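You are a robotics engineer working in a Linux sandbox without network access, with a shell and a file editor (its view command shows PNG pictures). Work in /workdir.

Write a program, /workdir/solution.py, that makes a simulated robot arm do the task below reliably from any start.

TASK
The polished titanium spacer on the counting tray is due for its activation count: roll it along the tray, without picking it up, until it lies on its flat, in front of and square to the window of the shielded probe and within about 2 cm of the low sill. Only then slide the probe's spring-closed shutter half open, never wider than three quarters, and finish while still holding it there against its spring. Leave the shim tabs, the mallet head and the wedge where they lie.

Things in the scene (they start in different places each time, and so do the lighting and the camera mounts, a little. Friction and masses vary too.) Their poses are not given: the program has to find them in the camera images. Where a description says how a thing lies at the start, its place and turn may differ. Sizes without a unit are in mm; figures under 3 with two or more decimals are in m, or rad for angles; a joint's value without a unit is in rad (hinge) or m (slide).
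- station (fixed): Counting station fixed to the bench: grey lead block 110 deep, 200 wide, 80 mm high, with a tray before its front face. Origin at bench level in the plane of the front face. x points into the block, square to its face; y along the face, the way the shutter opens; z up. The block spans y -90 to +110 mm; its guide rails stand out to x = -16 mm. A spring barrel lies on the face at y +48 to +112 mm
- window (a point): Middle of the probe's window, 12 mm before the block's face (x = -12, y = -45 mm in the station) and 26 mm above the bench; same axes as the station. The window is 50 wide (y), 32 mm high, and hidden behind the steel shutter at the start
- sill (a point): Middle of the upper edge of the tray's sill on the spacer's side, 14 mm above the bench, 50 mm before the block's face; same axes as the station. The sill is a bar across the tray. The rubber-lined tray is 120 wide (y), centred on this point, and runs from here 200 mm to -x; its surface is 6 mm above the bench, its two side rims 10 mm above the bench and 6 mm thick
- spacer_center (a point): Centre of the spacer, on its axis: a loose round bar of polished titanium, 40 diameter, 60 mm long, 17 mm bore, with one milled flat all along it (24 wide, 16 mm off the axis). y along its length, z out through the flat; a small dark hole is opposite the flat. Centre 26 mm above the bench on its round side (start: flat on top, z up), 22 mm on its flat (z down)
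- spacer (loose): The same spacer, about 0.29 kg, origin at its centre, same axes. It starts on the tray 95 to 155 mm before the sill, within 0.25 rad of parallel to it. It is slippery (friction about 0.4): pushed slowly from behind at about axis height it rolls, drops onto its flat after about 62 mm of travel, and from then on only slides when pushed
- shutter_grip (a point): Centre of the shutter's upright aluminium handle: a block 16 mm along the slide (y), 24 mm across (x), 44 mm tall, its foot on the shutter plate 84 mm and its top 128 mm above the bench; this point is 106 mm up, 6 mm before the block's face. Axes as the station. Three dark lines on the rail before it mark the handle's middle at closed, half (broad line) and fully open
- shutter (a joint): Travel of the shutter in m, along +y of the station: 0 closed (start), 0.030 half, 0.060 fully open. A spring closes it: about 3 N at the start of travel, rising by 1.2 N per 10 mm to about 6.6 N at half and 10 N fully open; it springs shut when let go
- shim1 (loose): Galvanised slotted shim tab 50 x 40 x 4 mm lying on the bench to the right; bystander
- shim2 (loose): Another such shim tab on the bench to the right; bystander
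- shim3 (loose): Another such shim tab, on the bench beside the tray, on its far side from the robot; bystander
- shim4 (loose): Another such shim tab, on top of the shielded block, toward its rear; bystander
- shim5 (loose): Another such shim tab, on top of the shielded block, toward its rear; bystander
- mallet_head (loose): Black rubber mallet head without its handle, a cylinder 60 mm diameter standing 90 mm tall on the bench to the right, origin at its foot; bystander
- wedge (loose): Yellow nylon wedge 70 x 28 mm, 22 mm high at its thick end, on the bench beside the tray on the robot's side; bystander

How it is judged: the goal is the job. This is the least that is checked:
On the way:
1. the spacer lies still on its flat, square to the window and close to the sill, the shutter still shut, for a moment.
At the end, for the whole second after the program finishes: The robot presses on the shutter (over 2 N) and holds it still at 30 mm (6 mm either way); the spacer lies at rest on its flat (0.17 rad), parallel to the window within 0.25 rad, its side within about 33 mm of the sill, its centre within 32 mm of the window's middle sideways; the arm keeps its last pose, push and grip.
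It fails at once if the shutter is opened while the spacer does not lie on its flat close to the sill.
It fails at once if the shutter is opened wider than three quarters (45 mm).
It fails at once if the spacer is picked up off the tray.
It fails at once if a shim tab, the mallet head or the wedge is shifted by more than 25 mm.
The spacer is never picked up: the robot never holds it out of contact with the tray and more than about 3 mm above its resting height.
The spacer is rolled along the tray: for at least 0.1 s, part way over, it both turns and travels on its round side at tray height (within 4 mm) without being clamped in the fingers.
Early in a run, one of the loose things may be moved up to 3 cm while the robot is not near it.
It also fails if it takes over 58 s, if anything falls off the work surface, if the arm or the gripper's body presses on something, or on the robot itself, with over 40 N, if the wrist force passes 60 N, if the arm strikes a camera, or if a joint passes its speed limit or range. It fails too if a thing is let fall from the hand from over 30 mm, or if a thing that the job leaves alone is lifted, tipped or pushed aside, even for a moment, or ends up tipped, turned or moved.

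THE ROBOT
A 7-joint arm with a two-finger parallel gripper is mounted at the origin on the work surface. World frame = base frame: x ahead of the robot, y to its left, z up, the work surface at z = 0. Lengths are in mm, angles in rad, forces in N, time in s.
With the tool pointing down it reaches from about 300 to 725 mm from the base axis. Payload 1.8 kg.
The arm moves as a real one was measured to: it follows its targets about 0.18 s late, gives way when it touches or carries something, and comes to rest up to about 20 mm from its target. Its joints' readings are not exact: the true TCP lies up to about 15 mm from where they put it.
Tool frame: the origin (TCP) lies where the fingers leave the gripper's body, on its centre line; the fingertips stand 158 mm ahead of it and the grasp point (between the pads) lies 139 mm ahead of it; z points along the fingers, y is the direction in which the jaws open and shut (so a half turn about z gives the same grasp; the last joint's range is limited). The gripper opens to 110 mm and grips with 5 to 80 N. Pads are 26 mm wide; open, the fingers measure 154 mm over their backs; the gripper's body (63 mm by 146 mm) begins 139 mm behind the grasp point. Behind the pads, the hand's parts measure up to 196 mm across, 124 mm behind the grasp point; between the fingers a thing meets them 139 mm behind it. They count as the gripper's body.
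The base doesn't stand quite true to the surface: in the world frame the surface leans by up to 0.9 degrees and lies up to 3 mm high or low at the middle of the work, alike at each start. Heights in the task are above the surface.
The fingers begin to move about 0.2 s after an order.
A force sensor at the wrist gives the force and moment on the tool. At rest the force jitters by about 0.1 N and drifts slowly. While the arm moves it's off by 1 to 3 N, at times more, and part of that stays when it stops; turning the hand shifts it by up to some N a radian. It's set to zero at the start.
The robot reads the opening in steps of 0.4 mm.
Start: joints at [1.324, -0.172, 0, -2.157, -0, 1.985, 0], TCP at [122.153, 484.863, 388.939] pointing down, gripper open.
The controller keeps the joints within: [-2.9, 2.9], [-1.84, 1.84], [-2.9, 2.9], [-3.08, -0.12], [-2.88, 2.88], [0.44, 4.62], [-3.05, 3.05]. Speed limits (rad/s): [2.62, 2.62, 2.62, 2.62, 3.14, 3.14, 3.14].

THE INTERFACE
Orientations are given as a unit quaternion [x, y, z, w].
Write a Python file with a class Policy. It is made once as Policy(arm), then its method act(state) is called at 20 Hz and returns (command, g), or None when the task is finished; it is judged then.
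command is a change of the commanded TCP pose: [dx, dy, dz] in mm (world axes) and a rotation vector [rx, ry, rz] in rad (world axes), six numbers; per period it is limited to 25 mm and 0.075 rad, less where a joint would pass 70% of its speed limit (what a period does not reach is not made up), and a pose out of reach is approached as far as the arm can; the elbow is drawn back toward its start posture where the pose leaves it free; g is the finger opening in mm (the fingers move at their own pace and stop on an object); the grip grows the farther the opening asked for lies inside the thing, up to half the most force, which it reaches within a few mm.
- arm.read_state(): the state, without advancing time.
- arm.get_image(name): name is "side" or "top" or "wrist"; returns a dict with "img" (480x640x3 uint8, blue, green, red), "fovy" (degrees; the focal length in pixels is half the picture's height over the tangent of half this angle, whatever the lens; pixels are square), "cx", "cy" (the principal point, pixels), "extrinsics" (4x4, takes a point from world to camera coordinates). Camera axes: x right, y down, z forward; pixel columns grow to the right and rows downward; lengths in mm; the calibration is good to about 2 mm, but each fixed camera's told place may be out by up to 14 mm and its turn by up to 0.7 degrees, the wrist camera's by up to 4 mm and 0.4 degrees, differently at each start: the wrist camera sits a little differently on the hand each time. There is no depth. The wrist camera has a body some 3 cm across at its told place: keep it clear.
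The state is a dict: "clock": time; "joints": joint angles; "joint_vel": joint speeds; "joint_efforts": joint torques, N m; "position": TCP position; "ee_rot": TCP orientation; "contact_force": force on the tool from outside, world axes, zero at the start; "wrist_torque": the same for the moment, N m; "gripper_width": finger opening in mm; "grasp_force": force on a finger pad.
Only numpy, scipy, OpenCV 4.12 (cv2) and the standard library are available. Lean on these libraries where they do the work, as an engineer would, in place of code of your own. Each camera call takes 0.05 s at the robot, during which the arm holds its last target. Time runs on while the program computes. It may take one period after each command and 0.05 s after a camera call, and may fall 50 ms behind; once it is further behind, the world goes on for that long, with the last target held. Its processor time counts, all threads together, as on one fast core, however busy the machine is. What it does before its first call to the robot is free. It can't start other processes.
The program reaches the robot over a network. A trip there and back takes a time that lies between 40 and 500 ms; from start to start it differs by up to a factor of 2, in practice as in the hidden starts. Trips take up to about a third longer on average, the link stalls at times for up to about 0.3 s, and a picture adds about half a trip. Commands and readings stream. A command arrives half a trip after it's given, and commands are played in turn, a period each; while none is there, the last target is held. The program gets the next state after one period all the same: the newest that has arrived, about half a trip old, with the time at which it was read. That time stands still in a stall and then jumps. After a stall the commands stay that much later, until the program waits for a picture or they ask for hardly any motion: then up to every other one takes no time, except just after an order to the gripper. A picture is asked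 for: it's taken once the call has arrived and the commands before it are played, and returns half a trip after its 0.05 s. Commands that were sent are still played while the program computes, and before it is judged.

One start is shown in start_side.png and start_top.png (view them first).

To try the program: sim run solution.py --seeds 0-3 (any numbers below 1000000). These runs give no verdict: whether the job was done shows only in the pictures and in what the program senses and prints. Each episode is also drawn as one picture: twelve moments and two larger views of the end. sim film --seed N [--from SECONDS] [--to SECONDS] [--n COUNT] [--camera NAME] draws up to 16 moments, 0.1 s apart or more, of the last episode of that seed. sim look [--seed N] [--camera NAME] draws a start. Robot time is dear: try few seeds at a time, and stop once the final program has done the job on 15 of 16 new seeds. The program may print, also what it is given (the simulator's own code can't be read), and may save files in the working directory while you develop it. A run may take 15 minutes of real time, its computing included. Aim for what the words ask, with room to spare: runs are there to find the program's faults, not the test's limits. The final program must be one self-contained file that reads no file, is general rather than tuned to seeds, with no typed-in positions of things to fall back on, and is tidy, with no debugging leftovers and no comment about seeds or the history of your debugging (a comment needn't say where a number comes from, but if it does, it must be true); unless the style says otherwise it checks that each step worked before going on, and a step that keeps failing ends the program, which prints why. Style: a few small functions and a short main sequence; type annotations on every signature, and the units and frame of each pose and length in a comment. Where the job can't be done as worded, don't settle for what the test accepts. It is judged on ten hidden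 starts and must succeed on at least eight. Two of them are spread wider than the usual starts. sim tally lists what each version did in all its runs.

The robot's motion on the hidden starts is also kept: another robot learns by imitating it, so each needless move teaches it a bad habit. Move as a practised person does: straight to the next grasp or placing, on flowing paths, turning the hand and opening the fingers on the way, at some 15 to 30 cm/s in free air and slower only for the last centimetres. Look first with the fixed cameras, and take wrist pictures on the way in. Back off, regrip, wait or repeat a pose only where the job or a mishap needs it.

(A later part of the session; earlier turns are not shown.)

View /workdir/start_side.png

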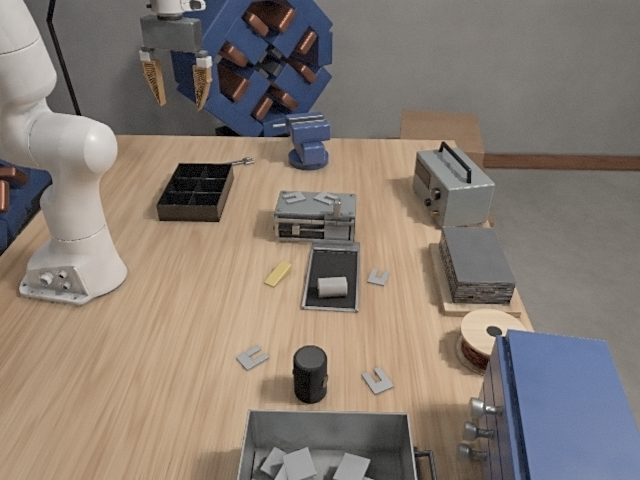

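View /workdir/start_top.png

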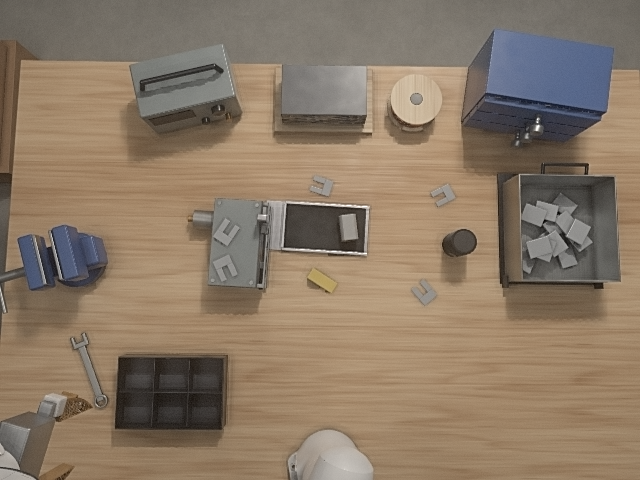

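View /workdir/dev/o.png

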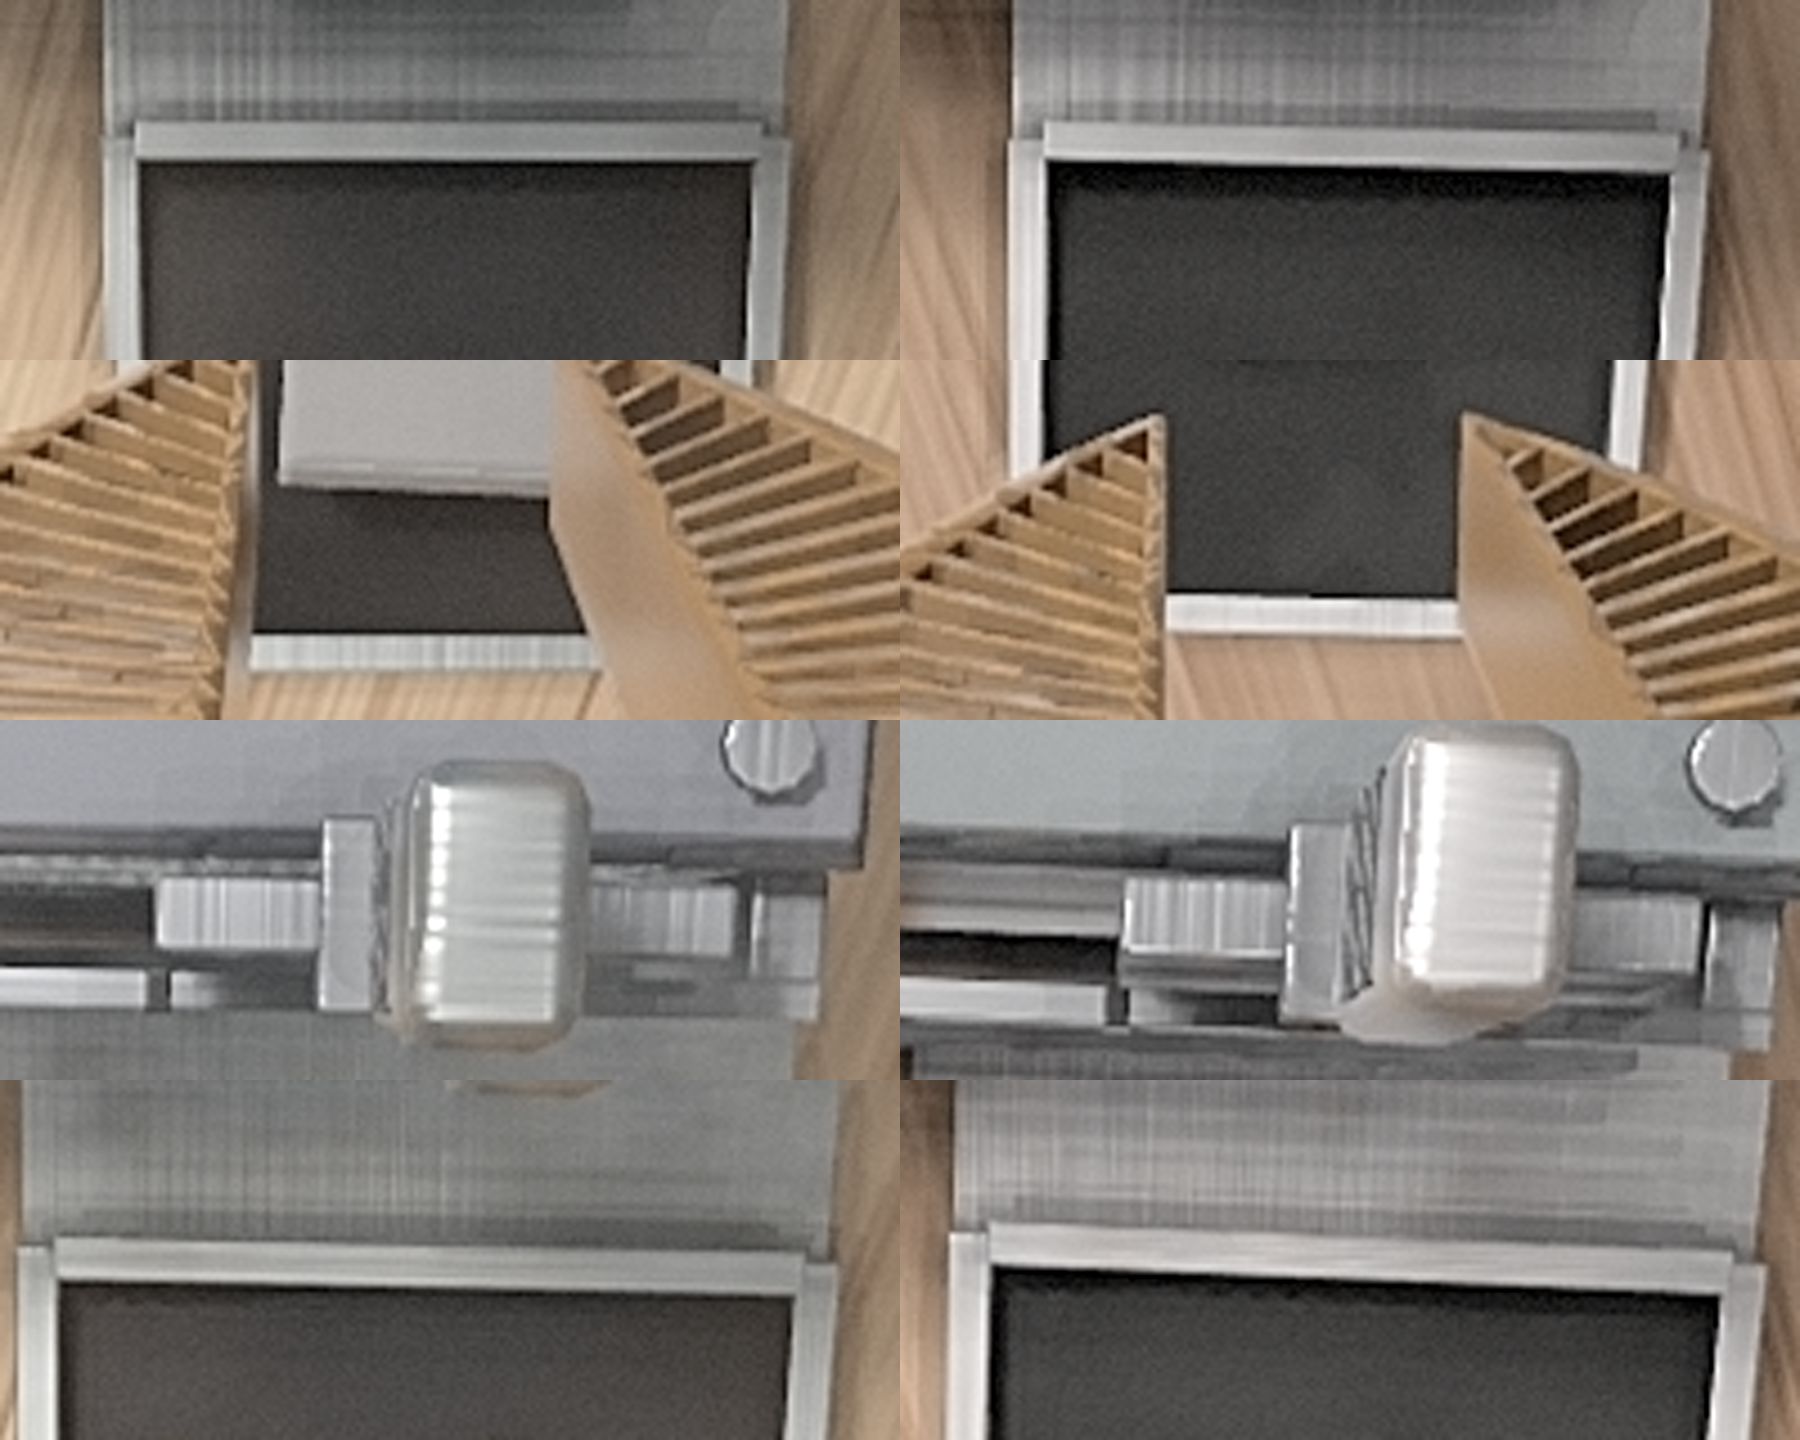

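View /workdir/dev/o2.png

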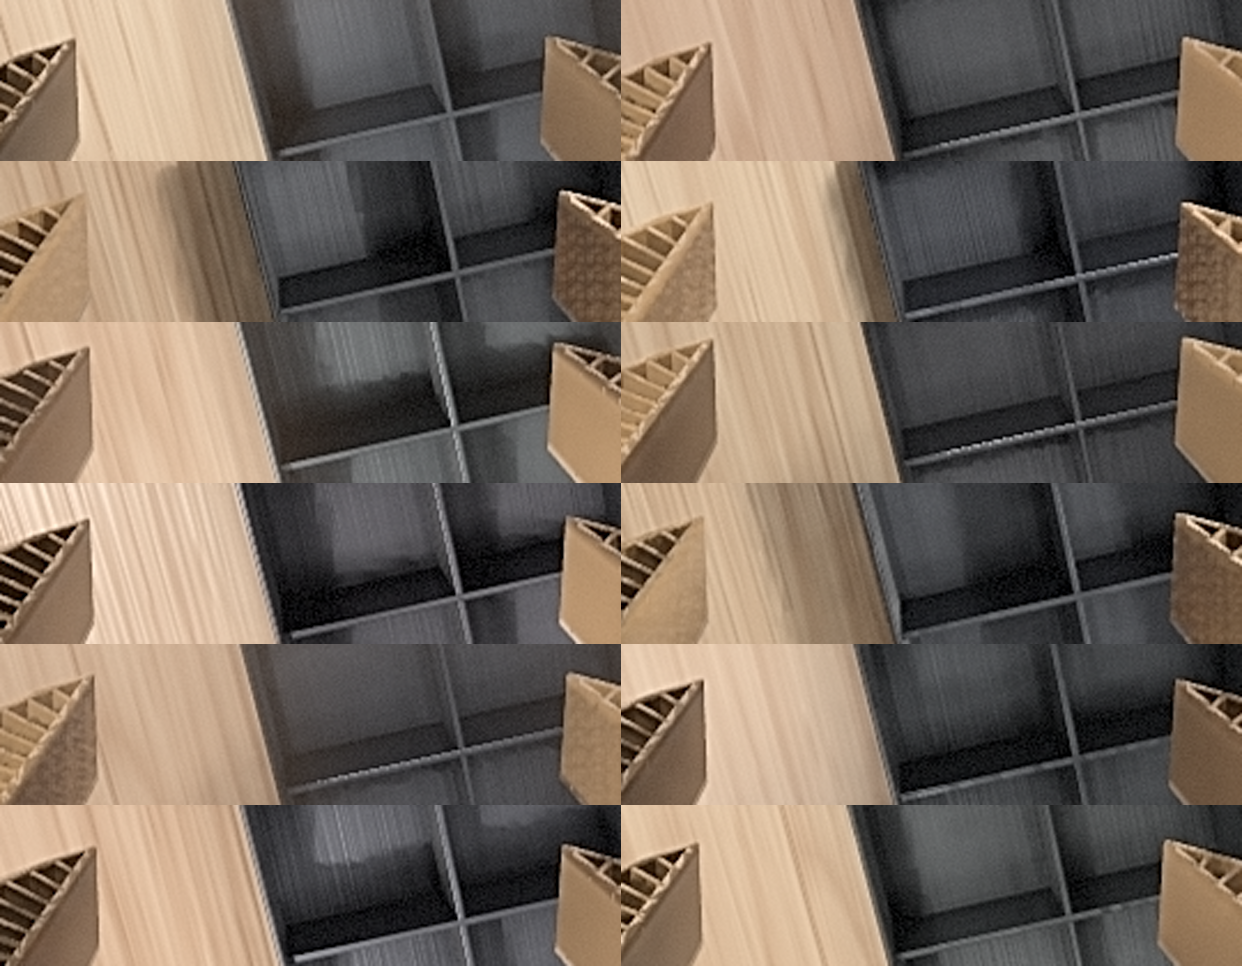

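```bash
cd /workdir; cat > solution.py <<'E'
"""Roll the spacer up to the sill, then hold the probe's shutter half open.

Lengths are in mm, angles in rad, forces in N, times in s. A pose is a 4x4 matrix.
"World" is the base frame as the joint readings report it. "Station" has its origin at
bench level in the block's face, x into the block, y the way the shutter opens, z up.
"Tip" is the point midway between the two fingertips.
"""
from collections import deque
from collections.abc import Generator, Sequence
from typing import Any, NamedTuple

import cv2
import numpy as np
from scipy.interpolate import BSpline
from scipy.ndimage import gaussian_filter1d, map_coordinates
from scipy.optimize import least_squares
from scipy.spatial.transform import Rotation

Array = np.ndarray
Shot = dict[str, Any]
Command = tuple[Array, float]
Motion = Generator[Command, None, None]

# Station frame, mm. A box is (x min, x max, y min, y max).
SILL_X, WINDOW_Y, TRAY_Z = -50.0, -45.0, 6.0
RUBBER = (-244.0, SILL_X, -99.0, 9.0)
BLOCK, BLOCK_Z = (0.0, 110.0, -90.0, 110.0), 80.0
HANDLE_X, HANDLE_Y, HANDLE_WIDTH = -6.0, -45.0, 16.0  # shutter closed
HALF_OPEN = 30.0

# Spacer, mm.
RADIUS, LENGTH, FLAT_OFFSET, ROLL_TO_FLAT = 20.0, 60.0, 16.0, 62.0

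# Tool frame, mm: the tip lies along z, the fingers' pushing edges along x.
TIP = np.array([0.0, 0.0, 158.0])
FINGER_EDGE = 11.0
HAND_IN_STATION = Rotation.from_euler("x", np.pi)  # pointing down, camera toward the block

# Plan: tip positions and heights in the station frame, finger openings; all mm.
VIEWPOINT = (-170.0, WINDOW_Y, 120.0)
CLEAR_Z, PUSH_Z, GRIP_Z = 75.0, 18.0, 98.0
RUN_UP, SILL_GAP = 16.0, 5.0
VIEW_OPENING, PUSH_OPENING, REACH_OPENING, GRIP_OPENING = 110.0, 32.0, 46.0, 8.0

PERIOD = 0.05  # s
FAST, NEAR, SLOW = 280.0, 110.0, 45.0  # mm/s
ACCELERATION = 500.0  # mm/s^2
TRIM_GAIN = 1.6  # 1/s
FORCE_LIMIT = 30.0  # N
ATTEMPTS = 3


class StepFailed(Exception):
    """A step did not work; the message says why."""


class Spacer(NamedTuple):
    """Centre (mm) and turn (rad) in the station frame, and whether it lies on its flat."""

    x: float
    y: float
    yaw: float
    on_flat: bool


# ---------------------------------------------------------------- geometry and pictures

def pose(position: Sequence[float], rotvec: Sequence[float]) -> Array:
    """Pose from a position (mm) and a rotation vector (rad), both in the parent frame."""
    matrix = np.eye(4)
    matrix[:3, :3] = Rotation.from_rotvec(rotvec).as_matrix()
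    matrix[:3, 3] = position
    return matrix


def transform(matrix: Array, points: Array) -> Array:
    """Apply a pose or a 3x4 camera matrix to points (..., 3)."""
    return np.asarray(points) @ matrix[:3, :3].T + matrix[:3, 3]


def camera_matrix(shot: Shot) -> Array:
    """3x4 matrix from world mm to homogeneous pixels."""
    focal = shot["img"].shape[0] / 2 / np.tan(np.radians(shot["fovy"]) / 2)
    lens = np.array([[focal, 0, shot["cx"]], [0, focal, shot["cy"]], [0, 0, 1]])
    return lens @ shot["extrinsics"][:3]


def project(camera: Array, points: Array) -> Array:
    """Pixels (column, row) of points given in the camera matrix's frame, mm."""
    rays = transform(camera, points)
    return rays[..., :2] / rays[..., 2:]


def plan_view(image: Array, camera: Array, box: Sequence[float], z: float, step: float) -> Array:
    """Resample a box at height z, `step` mm a pixel; columns run along x, rows along y."""
    grid = np.array([[step, 0, box[0]], [0, step, box[2]], [0, 0, z], [0, 0, 1]])
    size = (round((box[1] - box[0]) / step) + 1, round((box[3] - box[2]) / step) + 1)
    return cv2.warpPerspective(image, camera @ grid, size, borderMode=cv2.BORDER_REPLICATE,
                               flags=cv2.INTER_LINEAR | cv2.WARP_INVERSE_MAP)


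def brightness(shot: Shot) -> Array:
    return cv2.cvtColor(shot["img"], cv2.COLOR_BGR2GRAY).astype(np.float32)


def warmth(shot: Shot) -> Array:
    """Log ratio of red to blue: high on the wood and the fingers, low on metal and rubber."""
    image = shot["img"].astype(np.float32) + 10
    return np.log(image[..., 2] / image[..., 0])


# ---------------------------------------------------------------- finding the station

def tray_score(view: Array, step: float, reach: int) -> Array:
    """Likeness to the station for shifts of up to `reach` pixels.

    `view` holds log brightness and warmth, centred on the tray, along the station's axes.
    """
    sums = cv2.integral(view)
    middle = np.array([RUBBER[0] + RUBBER[1]] * 2 + [RUBBER[2] + RUBBER[3]] * 2) / 2

    def total(box: Sequence[float], grow: float = 0.0) -> Array:
        edges = (box + grow * np.array([-1, 1, -1, 1]) - middle) / step + len(view) / 2
        x0, x1, y0, y1 = (slice(e - reach, e + reach + 1) for e in np.rint(edges).astype(int))
        return sums[y1, x1] - sums[y0, x1] - sums[y1, x0] + sums[y0, x0]

    def mean(area: Array) -> Array:
        return area[..., :2] / area[..., 2:]

    rim = mean(total(RUBBER, 6) - total(RUBBER))
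    lining = mean(total(RUBBER, -3) - total(RUBBER, -12))
    bench = mean(total(RUBBER, 36) - total(RUBBER, 15))
    grey = (mean(total(RUBBER)) + mean(total(BLOCK))) / 2
    return np.maximum(rim - lining, 0)[..., 0] * np.maximum(bench - grey, 0)[..., 1]


def search_station(shot: Shot, centre: Array, span: float, yaws: Array) -> Array:
    """Rough world pose of the station, its tray within `span` mm of the world point `centre`."""
    step, half = 4.0, span + 280.0
    reach = round(span / step)
    light = np.log(brightness(shot) + 10)
    image = np.dstack([light, warmth(shot), np.ones_like(light)])
    best, found = 0.05, None
    for yaw in yaws:
        frame = pose(centre, (0, 0, yaw))
        view = plan_view(image, camera_matrix(shot) @ frame, (-half, half) * 2, TRAY_Z, step)
        _, score, _, pixel = cv2.minMaxLoc(tray_score(view, step, reach))
        if score > best:
            origin = (np.array(pixel) - reach) * step - np.reshape(RUBBER, (2, 2)).mean(axis=1)
            best, found = score, frame @ pose((*origin, 0), (0, 0, 0))
    if found is None:
        raise StepFailed("the counting station is not to be seen")
    return found


def outline(box: Sequence[float], z: float) -> tuple[Array, Array]:
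    """Points along a box's sides at height z, and their outward normals; station frame, mm."""
    x0, x1, y0, y1 = box
    xs, ys = np.arange(x0 + 5, x1 - 4, 3), np.arange(y0 + 5, y1 - 4, 3)
    rows = [(x, y, z, n, 0, 0) for x, n in ((x0, -1), (x1, 1)) for y in ys]
    rows += [(x, y, z, 0, n, 0) for y, n in ((y0, -1), (y1, 1)) for x in xs]
    return np.array(rows)[:, :3], np.array(rows)[:, 3:]


def find_edges(image: Array, camera: Array, points: Array, normals: Array,
               reach: float) -> tuple[Array, Array]:
    """Pixel of the steepest outward rise within `reach` mm of each point, and which are sound."""
    offsets = np.arange(-reach, reach + 0.1, 0.2)
    pixels = project(camera, points[:, None] + offsets[:, None] * normals[:, None])
    profiles = map_coordinates(image, (pixels[..., 1], pixels[..., 0]), order=1, cval=np.nan)
    rise = np.nan_to_num(gaussian_filter1d(profiles, 3, axis=1, order=1, mode="nearest"))
    peak = rise.max(axis=1)
    sound = peak > 0.4 * np.percentile(peak, 90)
    return pixels[np.arange(len(points)), rise.argmax(axis=1)], sound


def fit_station(image: Array, camera: Array, guess: Array, points: Array, normals: Array) -> Array:
    """World pose of the station that lays the given model edges on the picture's edges."""
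    slack = np.array([10, 10, 10, 0.004, 0.004, 0.05])  # mm, rad: weighed against one pixel
    pivot = pose(points.mean(axis=0), (0, 0, 0))

    def moved(shift: Array) -> Array:
        return guess @ pivot @ pose(shift[:3], shift[3:]) @ np.linalg.inv(pivot)

    def misfit(shift: Array) -> Array:
        off = project(camera @ moved(shift), points) - seen
        return np.r_[(off * across).sum(axis=1)[sound], shift / slack]

    along = project(camera @ guess, points + np.cross(normals, (0, 0, 1))) - project(camera @ guess, points)
    across = along[:, ::-1] * (1, -1) / np.linalg.norm(along, axis=1, keepdims=True)
    shift = np.zeros(6)
    for reach in (10.0, 5.0, 3.0):
        seen, sound = find_edges(image, camera @ moved(shift), points, normals, reach)
        fit = least_squares(misfit, shift, x_scale=slack, loss="cauchy", f_scale=reach / 4)
        shift = fit.x
    if np.count_nonzero(np.abs(fit.fun[:-6]) < 1.0) < 40:
        raise StepFailed("the station's edges do not match its shape")
    return moved(shift)
E
cat > dev/t1.py <<'E'
import sys; sys.path.insert(0,'.')
import pickle,glob,time,numpy as np,cv2,solution as s
from solution import *
np.set_printoptions(precision=1,suppress=True,linewidth=200)
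def show(S): return np.r_[transform(S,[-100,-45,0]),Rotation.from_matrix(S[:3,:3]).as_euler('zyx')*1000]
for f in sorted(glob.glob('data/start_*')):
    d=pickle.load(open(f,'rb'))['top']; t=time.time(); S=search_station(d,np.array([550,50,0.]),300,np.arange(0,2*np.pi,0.08)); print(S[:2,3],np.arctan2(S[1,0],S[0,0]).round(2),time.time()-t)
for f in sorted(glob.glob('data/probe_*')):
    log,shots,S0=pickle.load(open(f,'rb'))
    c=shots[0][0]; yaw=np.arctan2(S0[1,0],S0[0,0])
    S1=search_station(c,transform(S0,[-147,-45,0]),48,yaw+np.arange(-.12,.121,.03)); print(show(S0),show(S1))
    for x0,w in((-244,54),(-247,54),(-250,54),(-250,55)):
      print(x0,w);S=S1
      for c,st in shots[:4]:
        t=time.time()
        try: S=fit_station(brightness(c),camera_matrix(c),S1,*outline((x0,-50,-45-w,-45+w),6)); print(show(S),round(time.time()-t,3))
        except StepFailed as e: print(e)
    for c,st in shots[3:]:
        p,n=outline(BLOCK,80);k=n[:,0]>=0
        print('block',show(fit_station(warmth(c),camera_matrix(c),S,p[k],n[k])))
E
python3 dev/t1.py
```

```text
[545.9 315.6] 1.92 0.8077936172485352
[569.8  92.7] 1.2 0.8777801990509033
[573.9 157.7] 1.6 0.9678747653961182
[613.4 167.8] 1.28 0.9567439556121826
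[543.7 130.2] 1.28 0.974839448928833
[537.4 268.5] 1.44 0.7949340343475342
[474.  229.1] 1.52 0.7370648384094238
[483.1 296.5] 1.36 0.7888374328613281
[546.3 170.4] 1.76 0.9586858749389648
[421.7 183.2] 1.76 0.9564425945281982
[465.1 258.1] 1.28 0.9307219982147217
[485.9 118.3] 1.28 0.947432279586792
[ 618.  237.    0. 1885.    0.   -0.] [ 640.5  206.5    0.  1885.     0.    -0. ]
-244 54
[ 641.4  202.4    9.3 1881.    -0.7    1.5] 0.074
[ 640.   204.3    9.1 1882.3   -4.7  -11.2] 0.09
[ 641.9  204.1   11.9 1879.6   -0.1   -0. ] 0.084
[ 643.6  203.3   10.2 1884.2   -0.2    0.2] 0.103
-247 54
[ 641.4  202.4    9.5 1880.8   14.1   48.2] 0.089
[ 640.   204.3    9.1 1882.1   -4.9  -13.1] 0.094
[ 641.9  204.1   11.9 1879.6   -0.1   -0. ] 0.074
[ 643.6  203.3   10.2 1884.2   -0.2    0.2] 0.093
-250 54
[ 641.3  202.5    9.4 1876.7   27.1   86.9] 0.088
[ 639.9  204.2    7.7 1874.3   -3.6   77. ] 0.072
[ 641.9  204.1   11.9 1879.6   -0.1   -0. ] 0.056
[ 643.6  203.3   10.2 1884.2   -0.2    0.2] 0.089
-250 55
[ 641.7  203.3    3.3 1881.2   11.8   40.5] 0.059
[ 640.   205.7    3.9 1882.9   -3.1   -6.8] 0.132
[ 642.5  203.5    6.7 1879.4   -0.1   -0. ] 0.074
[ 645.2  201.6    2.8 1883.5   -0.2   -0. ] 0.094
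block [ 643.5  200.1    4.5 1881.8   -3.6  -10.6]
block [ 643.6  204.1    5.1 1881.8   -4.1  -11.8]
block [ 643.5  204.8    3.9 1880.5   -0.8   -1.7]
[ 567.   -12.     0.  1256.6    0.    -0. ] [ 570.5  -30.2    0.  1226.6    0.    -0. ]
-244 54
[ 567.9  -34.7    7.2 1227.7    2.9   -9.8] 0.071
[ 567.5  -32.8    7.7 1231.4    4.7  -12.9] 0.074
[ 568.9  -33.9    9.6 1232.5    0.1   -0.7] 0.087
[ 569.3  -34.7   10.2 1231.2   -0.2   -0.6] 0.066
-247 54
[ 567.9  -34.7    6.6 1226.7  -14.3   35.4] 0.09
[ 568.5  -29.9    7.6 1231.2    4.9  -13.6] 0.077
[ 568.9  -33.9    9.6 1232.6    0.1   -0.7] 0.057
[ 569.3  -34.7   10.2 1231.2   -0.2   -0.6] 0.046
-250 54
[ 567.8  -34.6    6.4 1223.5  -30.6   82.1] 0.071
[ 569.5  -27.1    7.6 1231.4    4.9  -13.4] 0.062
[ 568.9  -33.8    9.6 1232.5    0.1   -0.7] 0.065
[ 569.3  -34.7   10.3 1231.1   -0.2   -0.6] 0.059
-250 55
[ 568.8  -33.7    0.2 1227.2   -9.9   22.6] 0.111
[ 569.2  -29.     2.4 1231.2    4.7  -12.6] 0.072
[ 569.3  -34.4    4.4 1232.4    0.1   -0.7] 0.071
[ 569.4  -36.1    4.1 1232.    -0.3   -0.8] 0.062
block [ 568.6  -36.3    2.3 1232.     1.7   -6.5]
block [ 570.7  -34.2    2.3 1230.4    1.2   -6.1]
block [ 571.1  -33.9    2.5 1230.8    0.5   -4.3]
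```

```bash
cd /workdir; cat > dev/t2.py <<'E'
import sys; sys.path.insert(0,'.')
import pickle,glob,time,numpy as np,cv2,solution as s
from solution import *
np.set_printoptions(precision=1,suppress=True,linewidth=250)
def show(S): return np.r_[transform(S,[-100,-45,0]),Rotation.from_matrix(S[:3,:3]).as_euler('zyx')*1000]
O=[]
for f in sorted(glob.glob('data/probe_*')):
    log,shots,S0=pickle.load(open(f,'rb'))
    c=shots[0][0]; yaw=np.arctan2(S0[1,0],S0[0,0])
    S1=search_station(c,transform(S0,[-147,-45,0]),48,yaw+np.arange(-.12,.121,.03))
    for c,st in shots[:3]:
        C=camera_matrix(c)
        S=fit_station(brightness(c),C,S1,*outline(RUBBER,6)); print('inner',show(S), 'cam',transform(np.linalg.inv(c['extrinsics']@S),[0,0,0]))
        p,n=outline((-250,-50,-105,15),10); k=n[:,0]<=0
        S2=fit_station(warmth(c),C,S,p[k],n[k]); print('outer',show(S2))
        for y in(-99,9):
            v=plan_view(brightness(c),C@S2,(-88,-60,y-10,y+10),10,.5); print(v.mean(1).astype(int))
    c=shots[1][0]
    O.append(np.hstack([cv2.resize(c['img'][100:140,u:u+40],None,fx=12,fy=12,interpolation=cv2.INTER_NEAREST) for u in (260,435)]))
cv2.imwrite('dev/o.png',np.vstack(O))
E
python3 dev/t2.py
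```

View /workdir/dev/o.png

```text
inner [ 641.4  202.4    9.3 1881.    -0.7    1.5] cam [-92.  -18.  353.3]
outer [ 641.6  202.2    7.7 1881.9   -1.1    0.9]
[111 101  95  94  93  90  85  84 100 129 153 156 152 149 148 148 149 152 159 168 173 118  48  34  46  54  56  56  57  57  60  62  61  62  62  63  63  63  63  62  61]
[ 78  78  78  78  78  79  80  80  80  78  77  77  75  73  70  61  51  43  56  91 146 185 203 198 196 199 196 195 191 191 194 194 167 144 147 150 152 152 152 154 161]
inner [ 640.   204.3    9.1 1882.3   -4.7  -11.2] cam [-128.4  -21.7  285.5]
outer [ 640.4  203.7    6.5 1883.3   -2.5   -5.1]
[118 110 102 101 100  98  92  86 101 137 154 151 146 144 147 147 144 147 154 174 207 113  33  41  50  55  56  56  57  58  59  60  61  61  61  61  62  62  61  60  60]
[ 82  82  83  83  84  83  83  83  83  82  82  83  81  78  73  65  59  55  54  84 142 193 210 225 226 219 214 220 228 213 199 212 173 147 155 157 158 158 159 162 169]
inner [ 641.9  204.1   11.9 1879.6   -0.1   -0. ] cam [ -7.3 -23.1 281.1]
Traceback (most recent call last):
  File "/workdir/dev/t2.py", line 15, in <module>
    S2=fit_station(warmth(c),C,S,p[k],n[k]); print('outer',show(S2))
  File "/workdir/solution.py", line 197, in fit_station
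    raise StepFailed("the station's edges do not match its shape")
solution.StepFailed: the station's edges do not match its shape
```

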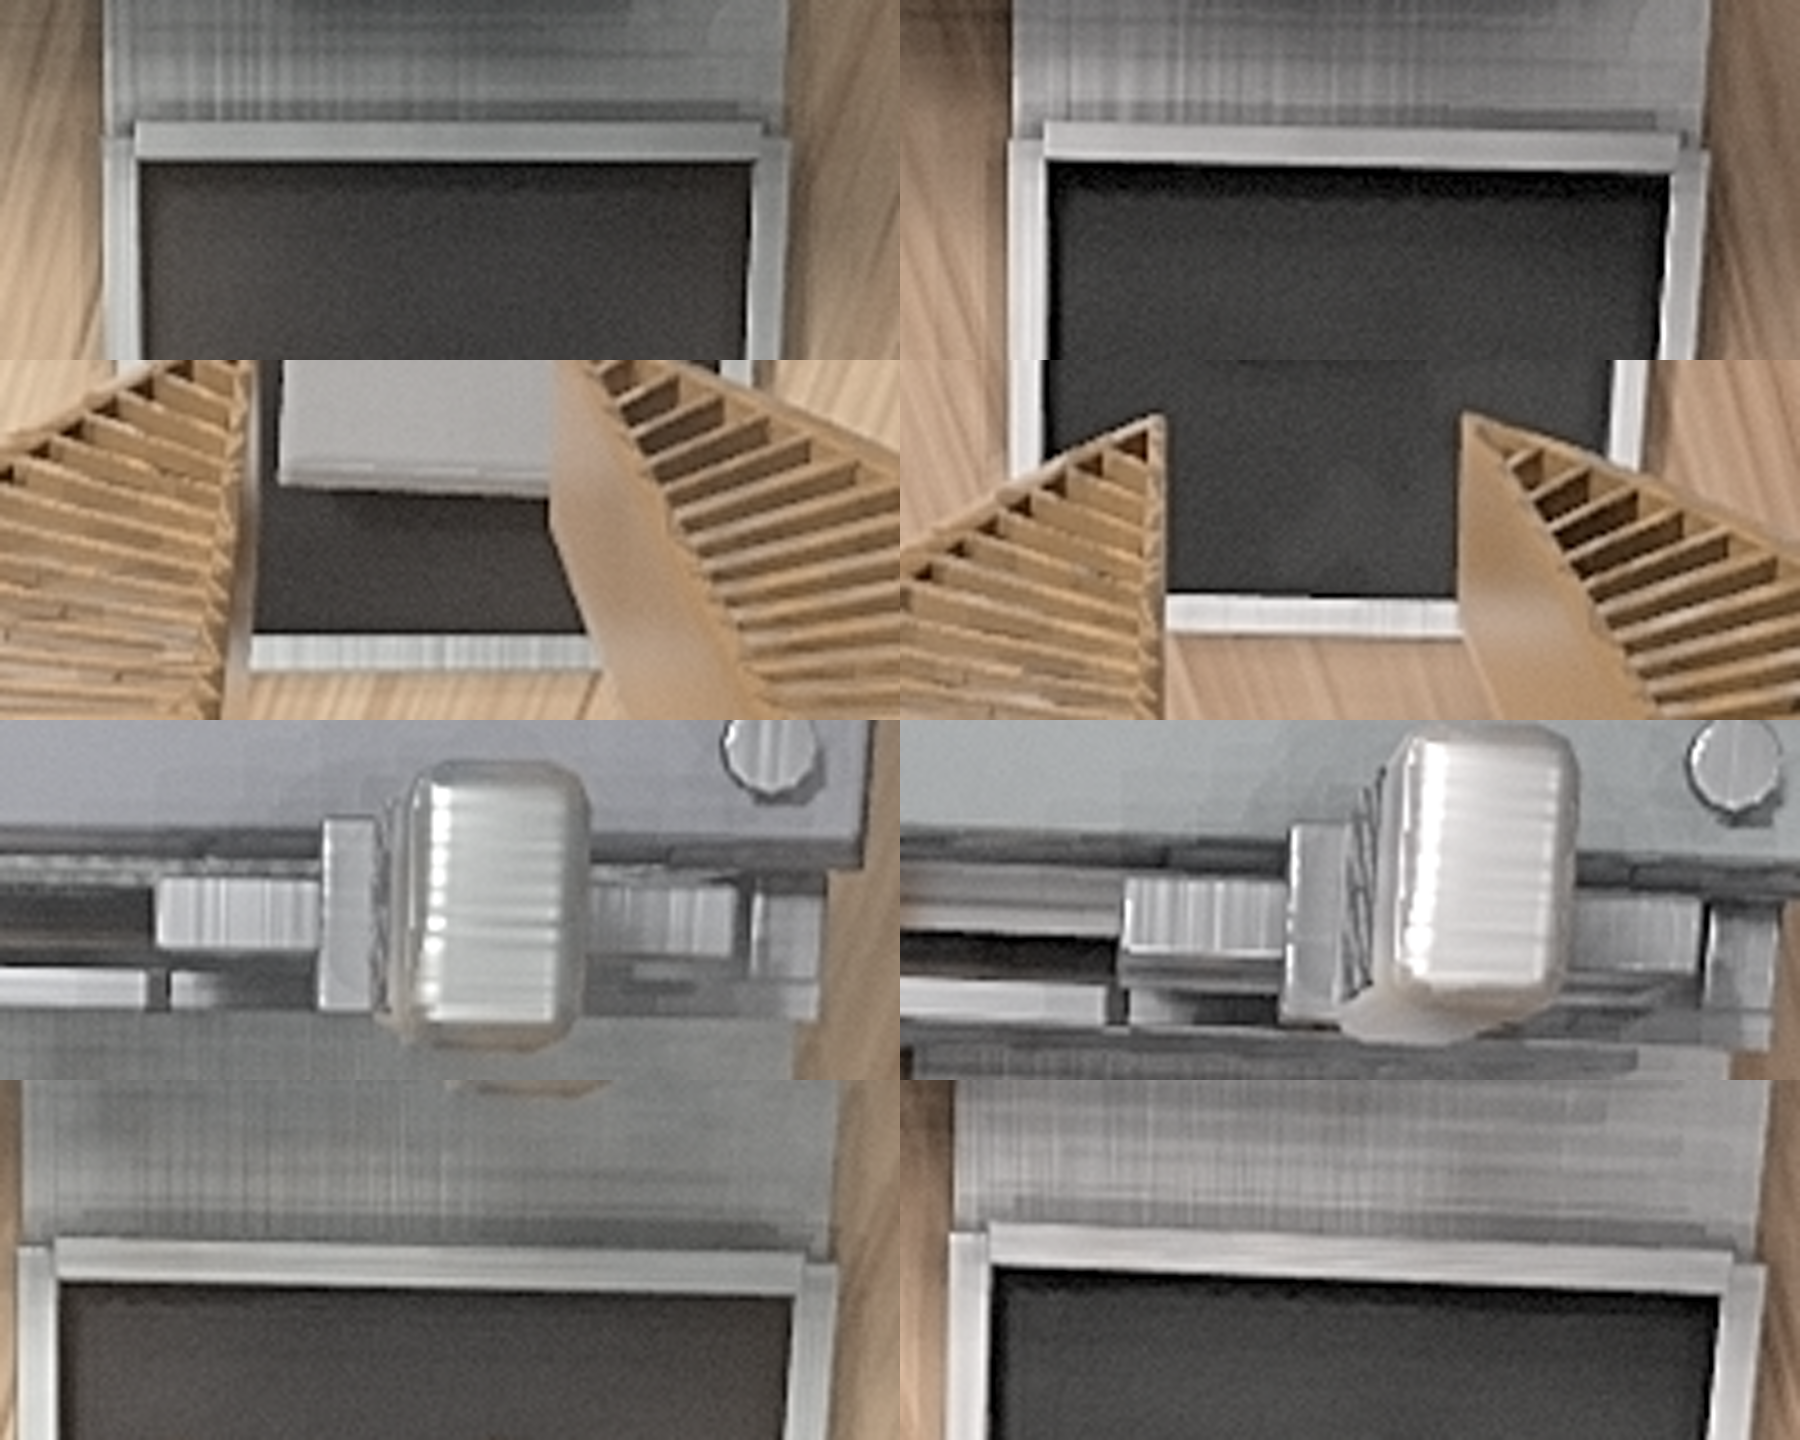

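```bash
cd /workdir; python3 - <<'E'
s=open('solution.py').read()
s=s.replace("SILL_X, WINDOW_Y, TRAY_Z = -50.0, -45.0, 6.0","SILL_X, WINDOW_Y = -50.0, -45.0\nTRAY_Z, RIM_Z, SILL_Z = 6.0, 10.0, 14.0")
s=s.replace("cv2.integral(view)","cv2.integral(view, sdepth=cv2.CV_32F)").replace("(-half, half) * 2, TRAY_Z","(-half, half) * 2, RIM_Z")
s+='''

def fit_tray(shot: Shot, guess: Array) -> Array:
    """World pose of the station from the inner top edges of the tray's rims and sill."""
    points, normals = outline(RUBBER, RIM_Z)
    points[normals[:, 0] > 0, 2] = SILL_Z
    return fit_station(brightness(shot), camera_matrix(shot), guess, points, normals)


def fit_block(shot: Shot, guess: Array) -> Array:
    """World pose of the station from the side and rear edges of the block's top."""
    points, normals = outline(BLOCK, BLOCK_Z)
    on_wood = normals[:, 0] >= 0
    return fit_station(warmth(shot), camera_matrix(shot), guess, points[on_wood], normals[on_wood])


# ---------------------------------------------------------------- finding the spacer

def spacer_outline(shot: Shot, camera: Array) -> Array:
    """Outline, in pixels, of the largest bright grey patch on the rubber."""
    x0, x1, y0, y1 = np.add(RUBBER, (1.5, -1.5, 1.5, -1.5))
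    corners = project(camera, [(x0, y0, RIM_Z), (x1, y0, RIM_Z), (x1, y1, RIM_Z), (x0, y1, RIM_Z)])
    light, warm = cv2.blur(brightness(shot), (3, 3)), cv2.blur(warmth(shot), (3, 3))
    inside = cv2.fillConvexPoly(np.zeros(light.shape, np.uint8), np.rint(corners).astype(np.int32), 1) > 0
    inside &= warm < 0.25
    level, _ = cv2.threshold(light[inside].astype(np.uint8), 0, 255, cv2.THRESH_OTSU)
    mask = cv2.morphologyEx(np.uint8(inside & (light > level)), cv2.MORPH_OPEN, np.ones((7, 7)))
    patches, _ = cv2.findContours(mask, cv2.RETR_EXTERNAL, cv2.CHAIN_APPROX_NONE)
    if not patches:
        raise StepFailed("the spacer is not to be seen on the tray")
    return max(patches, key=cv2.contourArea)[:, 0]


def fit_spacer(seen: Array, camera: Array, on_flat: bool) -> Array:
    """Station pose of the spacer's centre (z up) whose silhouette fits the outline `seen`."""
    turn = np.linspace(0, 2 * np.pi, 48, endpoint=False)
    up = np.minimum(RADIUS * np.sin(turn), FLAT_OFFSET) * (-1 if on_flat else 1)
    ends = np.vstack([np.c_[RADIUS * np.cos(turn), np.full(48, y), up] for y in (-LENGTH / 2, LENGTH / 2)])
    directions = np.array([np.cos(turn), np.sin(turn)])
    z = TRAY_Z + (FLAT_OFFSET if on_flat else RADIUS)

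    def centre(place: Array) -> Array:
        return pose((place[0], place[1], z), (0, 0, place[2]))

    def misfit(place: Array) -> Array:
        model = project(camera @ centre(place), ends)
        return (model @ directions).max(axis=0) - (seen @ directions).max(axis=0)

    start = np.linalg.solve(np.c_[camera[:, :2], camera[:, 2:] @ (z, 1)], np.r_[seen.mean(axis=0), 1])
    fit = least_squares(misfit, np.r_[start[:2] / start[2], 0], x_scale=(1, 1, 0.03), loss="soft_l1")
    if np.median(np.abs(fit.fun)) > 5:
        raise StepFailed("the patch on the tray does not have the spacer's shape")
    return centre(fit.x)


def find_spacer(shot: Shot, station: Array) -> Spacer:
    """Locate the spacer. It lies on its flat if the dark hole shows on its top line."""
    camera = camera_matrix(shot) @ station
    seen = spacer_outline(shot, camera)
    centre = fit_spacer(seen, camera, on_flat=True)
    top = plan_view(brightness(shot), camera @ centre, (-12, 12, -24, 24), RADIUS, 0.5)
    darkest, _, (column, _), _ = cv2.minMaxLoc(cv2.blur(top, (4, 4)))
    on_flat = darkest < 0.6 * np.median(top) and abs(column * 0.5 - 12) < 3.5
    if not on_flat:
        centre = fit_spacer(seen, camera, on_flat=False)
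    return Spacer(centre[0, 3], centre[1, 3], np.arctan2(centre[1, 0], centre[0, 0]), bool(on_flat))


def in_place(spacer: Spacer) -> bool:
    """Whether the spacer lies on its flat, square to the window, before it and near the sill."""
    return (spacer.on_flat and abs(spacer.yaw) < 0.15 and abs(spacer.y - WINDOW_Y) < 26
            and SILL_X - spacer.x - RADIUS < 17)


# ---------------------------------------------------------------- moving the hand

def timed_path(corners: Array) -> Array:
    """Positions, one a period, on a curve that rounds off `corners`: rows (x, y, z, speed)."""
    degree = min(2, len(corners) - 1)
    knots = np.r_[np.zeros(degree), np.linspace(0, 1, len(corners) - degree + 1), np.ones(degree)]
    curve = BSpline(knots, corners, degree)(np.linspace(0, 1, 300))
    steps = np.linalg.norm(np.diff(curve[:, :3], axis=0), axis=1) + 1e-6
    run = np.r_[0, np.cumsum(steps)]
    speed = np.minimum(curve[:, 3], np.sqrt(2 * ACCELERATION * np.minimum(run, run[-1] - run)))
    times = np.r_[0, np.cumsum(2 * steps / (speed[1:] + speed[:-1]))]
    ticks = np.arange(PERIOD, times[-1] + PERIOD, PERIOD)
    return np.column_stack([np.interp(ticks, times, axis) for axis in curve[:, :3].T])


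class Hand:
    """Leads the tip along paths, trimming the command for the arm's sag, friction and give."""

    def __init__(self, state: dict[str, Any]) -> None:
        self.state = state
        self.clock = state["clock"]
        self.opening = VIEW_OPENING
        self.turn = Rotation.from_quat(state["ee_rot"])  # commanded, world
        self.tcp = np.array(state["position"])  # commanded, world mm
        self.trim = np.zeros(3)  # command minus aim, world mm
        self.aims = deque([self.tip()] * 8, maxlen=8)  # latest wanted tip positions, world mm

    def tip(self) -> Array:
        """Measured tip position, world mm."""
        return self.state["position"] + Rotation.from_quat(self.state["ee_rot"]).apply(TIP)

    def step(self, aim: Array, turn: Rotation) -> Command:
        """One period's command toward a tip position (world mm) and a hand orientation."""
        force = np.linalg.norm(self.state["contact_force"])
        if force > FORCE_LIMIT:
            raise StepFailed(f"the hand met an unexpected force of {force:.0f} N")
        if self.state["clock"] > self.clock:
            # The arm runs late, so it is compared with the nearest of the slightly older aims.
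            error = min(np.array(self.aims)[:-2] - self.tip(), key=np.linalg.norm)
            self.trim += TRIM_GAIN * PERIOD * np.clip(error, -8, 8)
        self.clock = self.state["clock"]
        self.aims.append(aim)
        tcp = aim + self.trim - turn.apply(TIP)
        change = np.r_[tcp - self.tcp, (turn * self.turn.inv()).as_rotvec()]
        self.tcp, self.turn = tcp, turn
        return change, self.opening

    def follow(self, station: Array, corners: Sequence[Sequence[float]]) -> Motion:
        """Move the tip past `corners`, rows (station x, y, z, speed), squaring the hand to the station."""
        world = np.array([(*transform(station, corner[:3]), corner[3]) for corner in corners])
        path = timed_path(np.vstack([(*self.aims[-1], world[0, 3]), world]))
        first = self.turn
        swing = (Rotation.from_matrix(station[:3, :3]) * HAND_IN_STATION * first.inv()).as_rotvec()
        for count, aim in enumerate(path, 1):
            share = (1 - np.cos(np.pi * count / len(path))) / 2
            yield self.step(aim, Rotation.from_rotvec(share * swing) * first)

    def settle(self, tolerance: float) -> Motion:
        """Go on trimming until the tip is nearly still within `tolerance` mm of its aim."""
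        for _ in range(80):
            error = np.linalg.norm(self.aims[-1] - self.tip())
            if error < tolerance and np.abs(self.state["joint_vel"][:6]).max() < 0.03:
                return
            yield self.step(self.aims[-1], self.turn)
        if error > tolerance + 4:
            raise StepFailed(f"the hand stays {error:.0f} mm from where it should be")

    def grip(self) -> Motion:
        """Close the fingers on the handle and check that it is between them."""
        self.opening = GRIP_OPENING
        for _ in range(40):
            yield np.zeros(6), self.opening
            if self.state["grasp_force"] > 5 and abs(self.state["gripper_width"] - HANDLE_WIDTH) < 5:
                return
        raise StepFailed("the fingers did not close on the shutter's handle")


# ---------------------------------------------------------------- the job

def push_corners(spacer: Spacer) -> list[tuple[float, float, float, float]]:
    """Tip path (station mm, speed) down behind the spacer and along the tray to the sill.

    The spacer rolls the way it faces; once on its flat it is squared and steered to the middle.
    """
    behind = RADIUS + FINGER_EDGE
    start_x, end_x = spacer.x - behind - RUN_UP, SILL_X - SILL_GAP - RADIUS - behind
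    room = max(end_x + behind - spacer.x, 0.0)
    roll = 0.0 if spacer.on_flat else min(ROLL_TO_FLAT, room)
    play = (RUBBER[3] - RUBBER[2] - LENGTH) / 2
    drop_y = np.clip(spacer.y + roll * np.sin(spacer.yaw), WINDOW_Y - play, WINDOW_Y + play)
    steer = 0.25 * (room - roll)
    end_y = drop_y + np.clip(WINDOW_Y - drop_y, -steer, steer)
    return [(start_x, spacer.y, CLEAR_Z + 10, 1.6 * NEAR), (start_x, spacer.y, PUSH_Z + 22, NEAR),
            (start_x, spacer.y, PUSH_Z, SLOW), (start_x + RUN_UP, spacer.y, PUSH_Z, SLOW),
            (min(spacer.x + roll - behind, end_x), drop_y, PUSH_Z, SLOW), (end_x, end_y, PUSH_Z, SLOW)]


def place_spacer(arm: Any, hand: Hand, station: Array) -> Generator[Command, None, Array]:
    """Roll the spacer into place; returns the station's world pose as last seen."""
    x, y, z = VIEWPOINT
    approach = [(x + 40, y, z + 70, FAST), (x, y, z, FAST)]
    for _ in range(ATTEMPTS):
        yield from hand.follow(station, approach)
        hand.opening = VIEW_OPENING
        yield from hand.settle(12.0)
        shot = arm.get_image("wrist")
        middle = transform(station, (np.mean(RUBBER[:2]), WINDOW_Y, 0))
        yaws = np.arctan2(station[1, 0], station[0, 0]) + np.linspace(-0.12, 0.12, 9)
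        station = fit_tray(shot, search_station(shot, middle, 48.0, yaws))
        corners = push_corners(find_spacer(shot, station))

        hand.opening = PUSH_OPENING
        yield from hand.follow(station, corners)
        yield from hand.settle(4.0)
        shot = arm.get_image("wrist")
        station = fit_tray(shot, station)
        spacer = find_spacer(shot, station)
        if in_place(spacer):
            return station
        approach = [(x, y, CLEAR_Z, NEAR), (x, y, z, NEAR)]
    raise StepFailed(f"the spacer would not go into place: {spacer}")


def open_shutter(arm: Any, hand: Hand, station: Array) -> Motion:
    """Rise from behind the spacer, take the handle and hold the shutter half open."""
    x, y, _ = transform(np.linalg.inv(station), hand.aims[-1])
    hand.opening = REACH_OPENING
    yield from hand.follow(station, [
        (x - 14, y, PUSH_Z + 12, NEAR), (x - 4, HANDLE_Y, GRIP_Z + 4, 1.6 * NEAR),
        (HANDLE_X - 40, HANDLE_Y, GRIP_Z, NEAR), (HANDLE_X, HANDLE_Y, GRIP_Z, NEAR / 2)])
    yield from hand.settle(4.0)
    yield from hand.grip()
    for _ in range(ATTEMPTS):
        yield from hand.follow(station, [(HANDLE_X, HANDLE_Y + HALF_OPEN, GRIP_Z, SLOW)])
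        yield from hand.settle(1.5)
        station = fit_block(arm.get_image("wrist"), station)
        travel = transform(np.linalg.inv(station), hand.tip())[1] - HANDLE_Y
        if abs(travel - HALF_OPEN) < 2.5:
            return
    raise StepFailed(f"the shutter stays at {travel:.0f} mm")


def job(arm: Any, hand: Hand) -> Motion:
    """Find the station within the arm's reach, place the spacer, open the shutter."""
    yaws = np.linspace(0, 2 * np.pi, 64, endpoint=False)
    station = search_station(arm.get_image("top"), np.array([500.0, 0.0, 0.0]), 320.0, yaws)
    station = yield from place_spacer(arm, hand, station)
    yield from open_shutter(arm, hand, station)


class Policy:
    def __init__(self, arm: Any) -> None:
        self.hand = Hand(arm.read_state())
        self.commands = job(arm, self.hand)

    def act(self, state: dict[str, Any]) -> Command | None:
        self.hand.state = state
        try:
            return next(self.commands, None)
        except StepFailed as failure:
            print(f"Stopped: {failure}.")
            return None
'''
open('solution.py','w').write(s)
E
cat > dev/tail.py <<'E'

# ---- development logging
import pickle, time
_P=Policy; _L={'log':[],'shots':[],'ev':[]}
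def _wrap(name):
    f=globals()[name]
    def g(*a,**k):
        r=f(*a,**k); _L['ev'].append((name,len(_L['log']),r))
        if name=='find_spacer': print('t=%.1f spacer gap %.1f y %.1f yaw %.3f flat %s'%(_L['log'][-1][0]['clock'],-70-r.x,r.y+45,r.yaw,r.on_flat))
        if name.startswith('fit'): print('   ',name,transform(r,[-50,-45,0]).round(1),(Rotation.from_matrix(r[:3,:3]).as_euler('zyx')).round(3),'tip',(transform(np.linalg.inv(r),_L['hand'].tip())+[0,45,0]).round(1))
        return r
    globals()[name]=g
for n in('search_station','fit_tray','fit_block','find_spacer'): _wrap(n)
class _A:
    def __init__(s,a): s.a=a
    def read_state(s): return s.a.read_state()
    def get_image(s,n):
        r=s.a.get_image(n); _L['shots'].append((n,len(_L['log']),r)); return r
class Policy(_P):
    def __init__(s,arm):
        super().__init__(_A(arm)); _L['hand']=s.hand; s.arm=arm
    def act(s,st):
        r=super().act(st); h=s.hand
        _L['log'].append((st,h.aims[-1].copy(),h.trim.copy(),h.tip(),h.opening))
        if r is None:
            _L['shots'].append(('side',0,s.arm.get_image('side')))
            del _L['hand']; _L['ev']=[(a,b,tuple(c) if a=='find_spacer' else c) for a,b,c in _L['ev']]
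            fn=f'/workdir/data/run_{time.time_ns()}.pkl'; pickle.dump(_L,open(fn,'wb')); print(fn,'F',st['contact_force'].round(1),'grip',round(st['grasp_force'],1),round(st['gripper_width'],1))
        return r
E
cat > dev/t3.py <<'E'
import sys; sys.path.insert(0,'.')
import pickle,glob,time
from solution import *
for f in sorted(glob.glob('data/probe_*')):
    log,shots,S0=pickle.load(open(f,'rb'))
    c=shots[0][0]; yaw=np.arctan2(S0[1,0],S0[0,0])
    S=search_station(c,transform(S0,[-147,-45,0]),48,yaw+np.arange(-.12,.121,.03))
    for c,st in shots[:2]:
        S=fit_tray(c,S); print(S[:3,3],Rotation.from_matrix(S[:3,:3]).as_euler('zyx'),find_spacer(c,S))
for f in sorted(glob.glob('data/start_*')):
    d=pickle.load(open(f,'rb'))['top']; t=time.time(); S=search_station(d,np.array([500,0,0.]),320,np.linspace(0,2*np.pi,64,endpoint=False)); t=time.time()-t
    S2=fit_tray(d,S);print(S[:2,3].round(),S2[:3,3].round(),round(t,2),np.round(find_spacer(d,S2),2))
E
python3 dev/t3.py; cat solution.py dev/tail.py > dev/dbg.py
```

```text
[568.19429919 283.48034884   6.6725681 ] [1.88093429 0.00263531 0.01125988] Spacer(x=np.float64(-186.47982260092587), y=np.float64(-46.133536431289535), yaw=np.float64(-0.032716648478071333), on_flat=False)
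[566.83769684 284.56866442   5.85490379] [1.88308875e+00 2.76416203e-05 8.62427037e-03] Spacer(x=np.float64(-185.92647224745807), y=np.float64(-46.430659916129926), yaw=np.float64(-0.026805920347633936), on_flat=False)
[558.86501734  73.94882025   2.97367015] [ 1.22828938e+00 -7.67436959e-04 -5.83356068e-04] Spacer(x=np.float64(-155.88886413452352), y=np.float64(-36.53179842327641), yaw=np.float64(0.11153383465035686), on_flat=False)
[558.33240918  76.41751038   2.28084628] [ 1.23121129  0.00386528 -0.01313414] Spacer(x=np.float64(-156.4017169943298), y=np.float64(-36.59394841494751), yaw=np.float64(0.11766581645442477), on_flat=False)
[552. 320.] [552. 319. -10.] 0.59 [-1.8574e+02 -4.9460e+01 -1.2000e-01  0.0000e+00]
[571.  91.] [564.  91.  -2.] 0.7 [-154.67  -37.55    0.19    0.  ]
[564. 154.] [569. 157.   2.] 0.79 [-1.9817e+02 -4.9830e+01 -1.6000e-01  0.0000e+00]
[612. 166.] [611. 165.   6.] 0.76 [-167.91  -42.44   -0.2     0.  ]
[547. 131.] [549. 131. -16.] 0.7 [-1.7066e+02 -4.8800e+01 -8.0000e-02  0.0000e+00]
[549. 271.] [542. 269.  -7.] 0.62 [-2.0039e+02 -4.8450e+01 -1.7000e-01  0.0000e+00]
[481. 230.] [478. 228.  -0.] 0.75 [-1.4586e+02 -4.2930e+01 -3.0000e-02  0.0000e+00]
[480. 297.] [479. 296.  -2.] 0.73 [-185.81  -38.4     0.19    0.  ]
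[543. 171.] [545. 170.  -4.] 0.73 [-161.05  -38.82    0.17    0.  ]
[422. 183.] [421. 182.   0.] 0.67 [-1.552e+02 -4.710e+01 -1.400e-01  0.000e+00]
[464. 257.] [468. 257.  -2.] 0.62 [-1.9728e+02 -3.6920e+01 -1.1000e-01  0.0000e+00]
[489. 119.] [481. 117.  -6.] 0.69 [-173.92  -52.86    0.27    0.  ]
```

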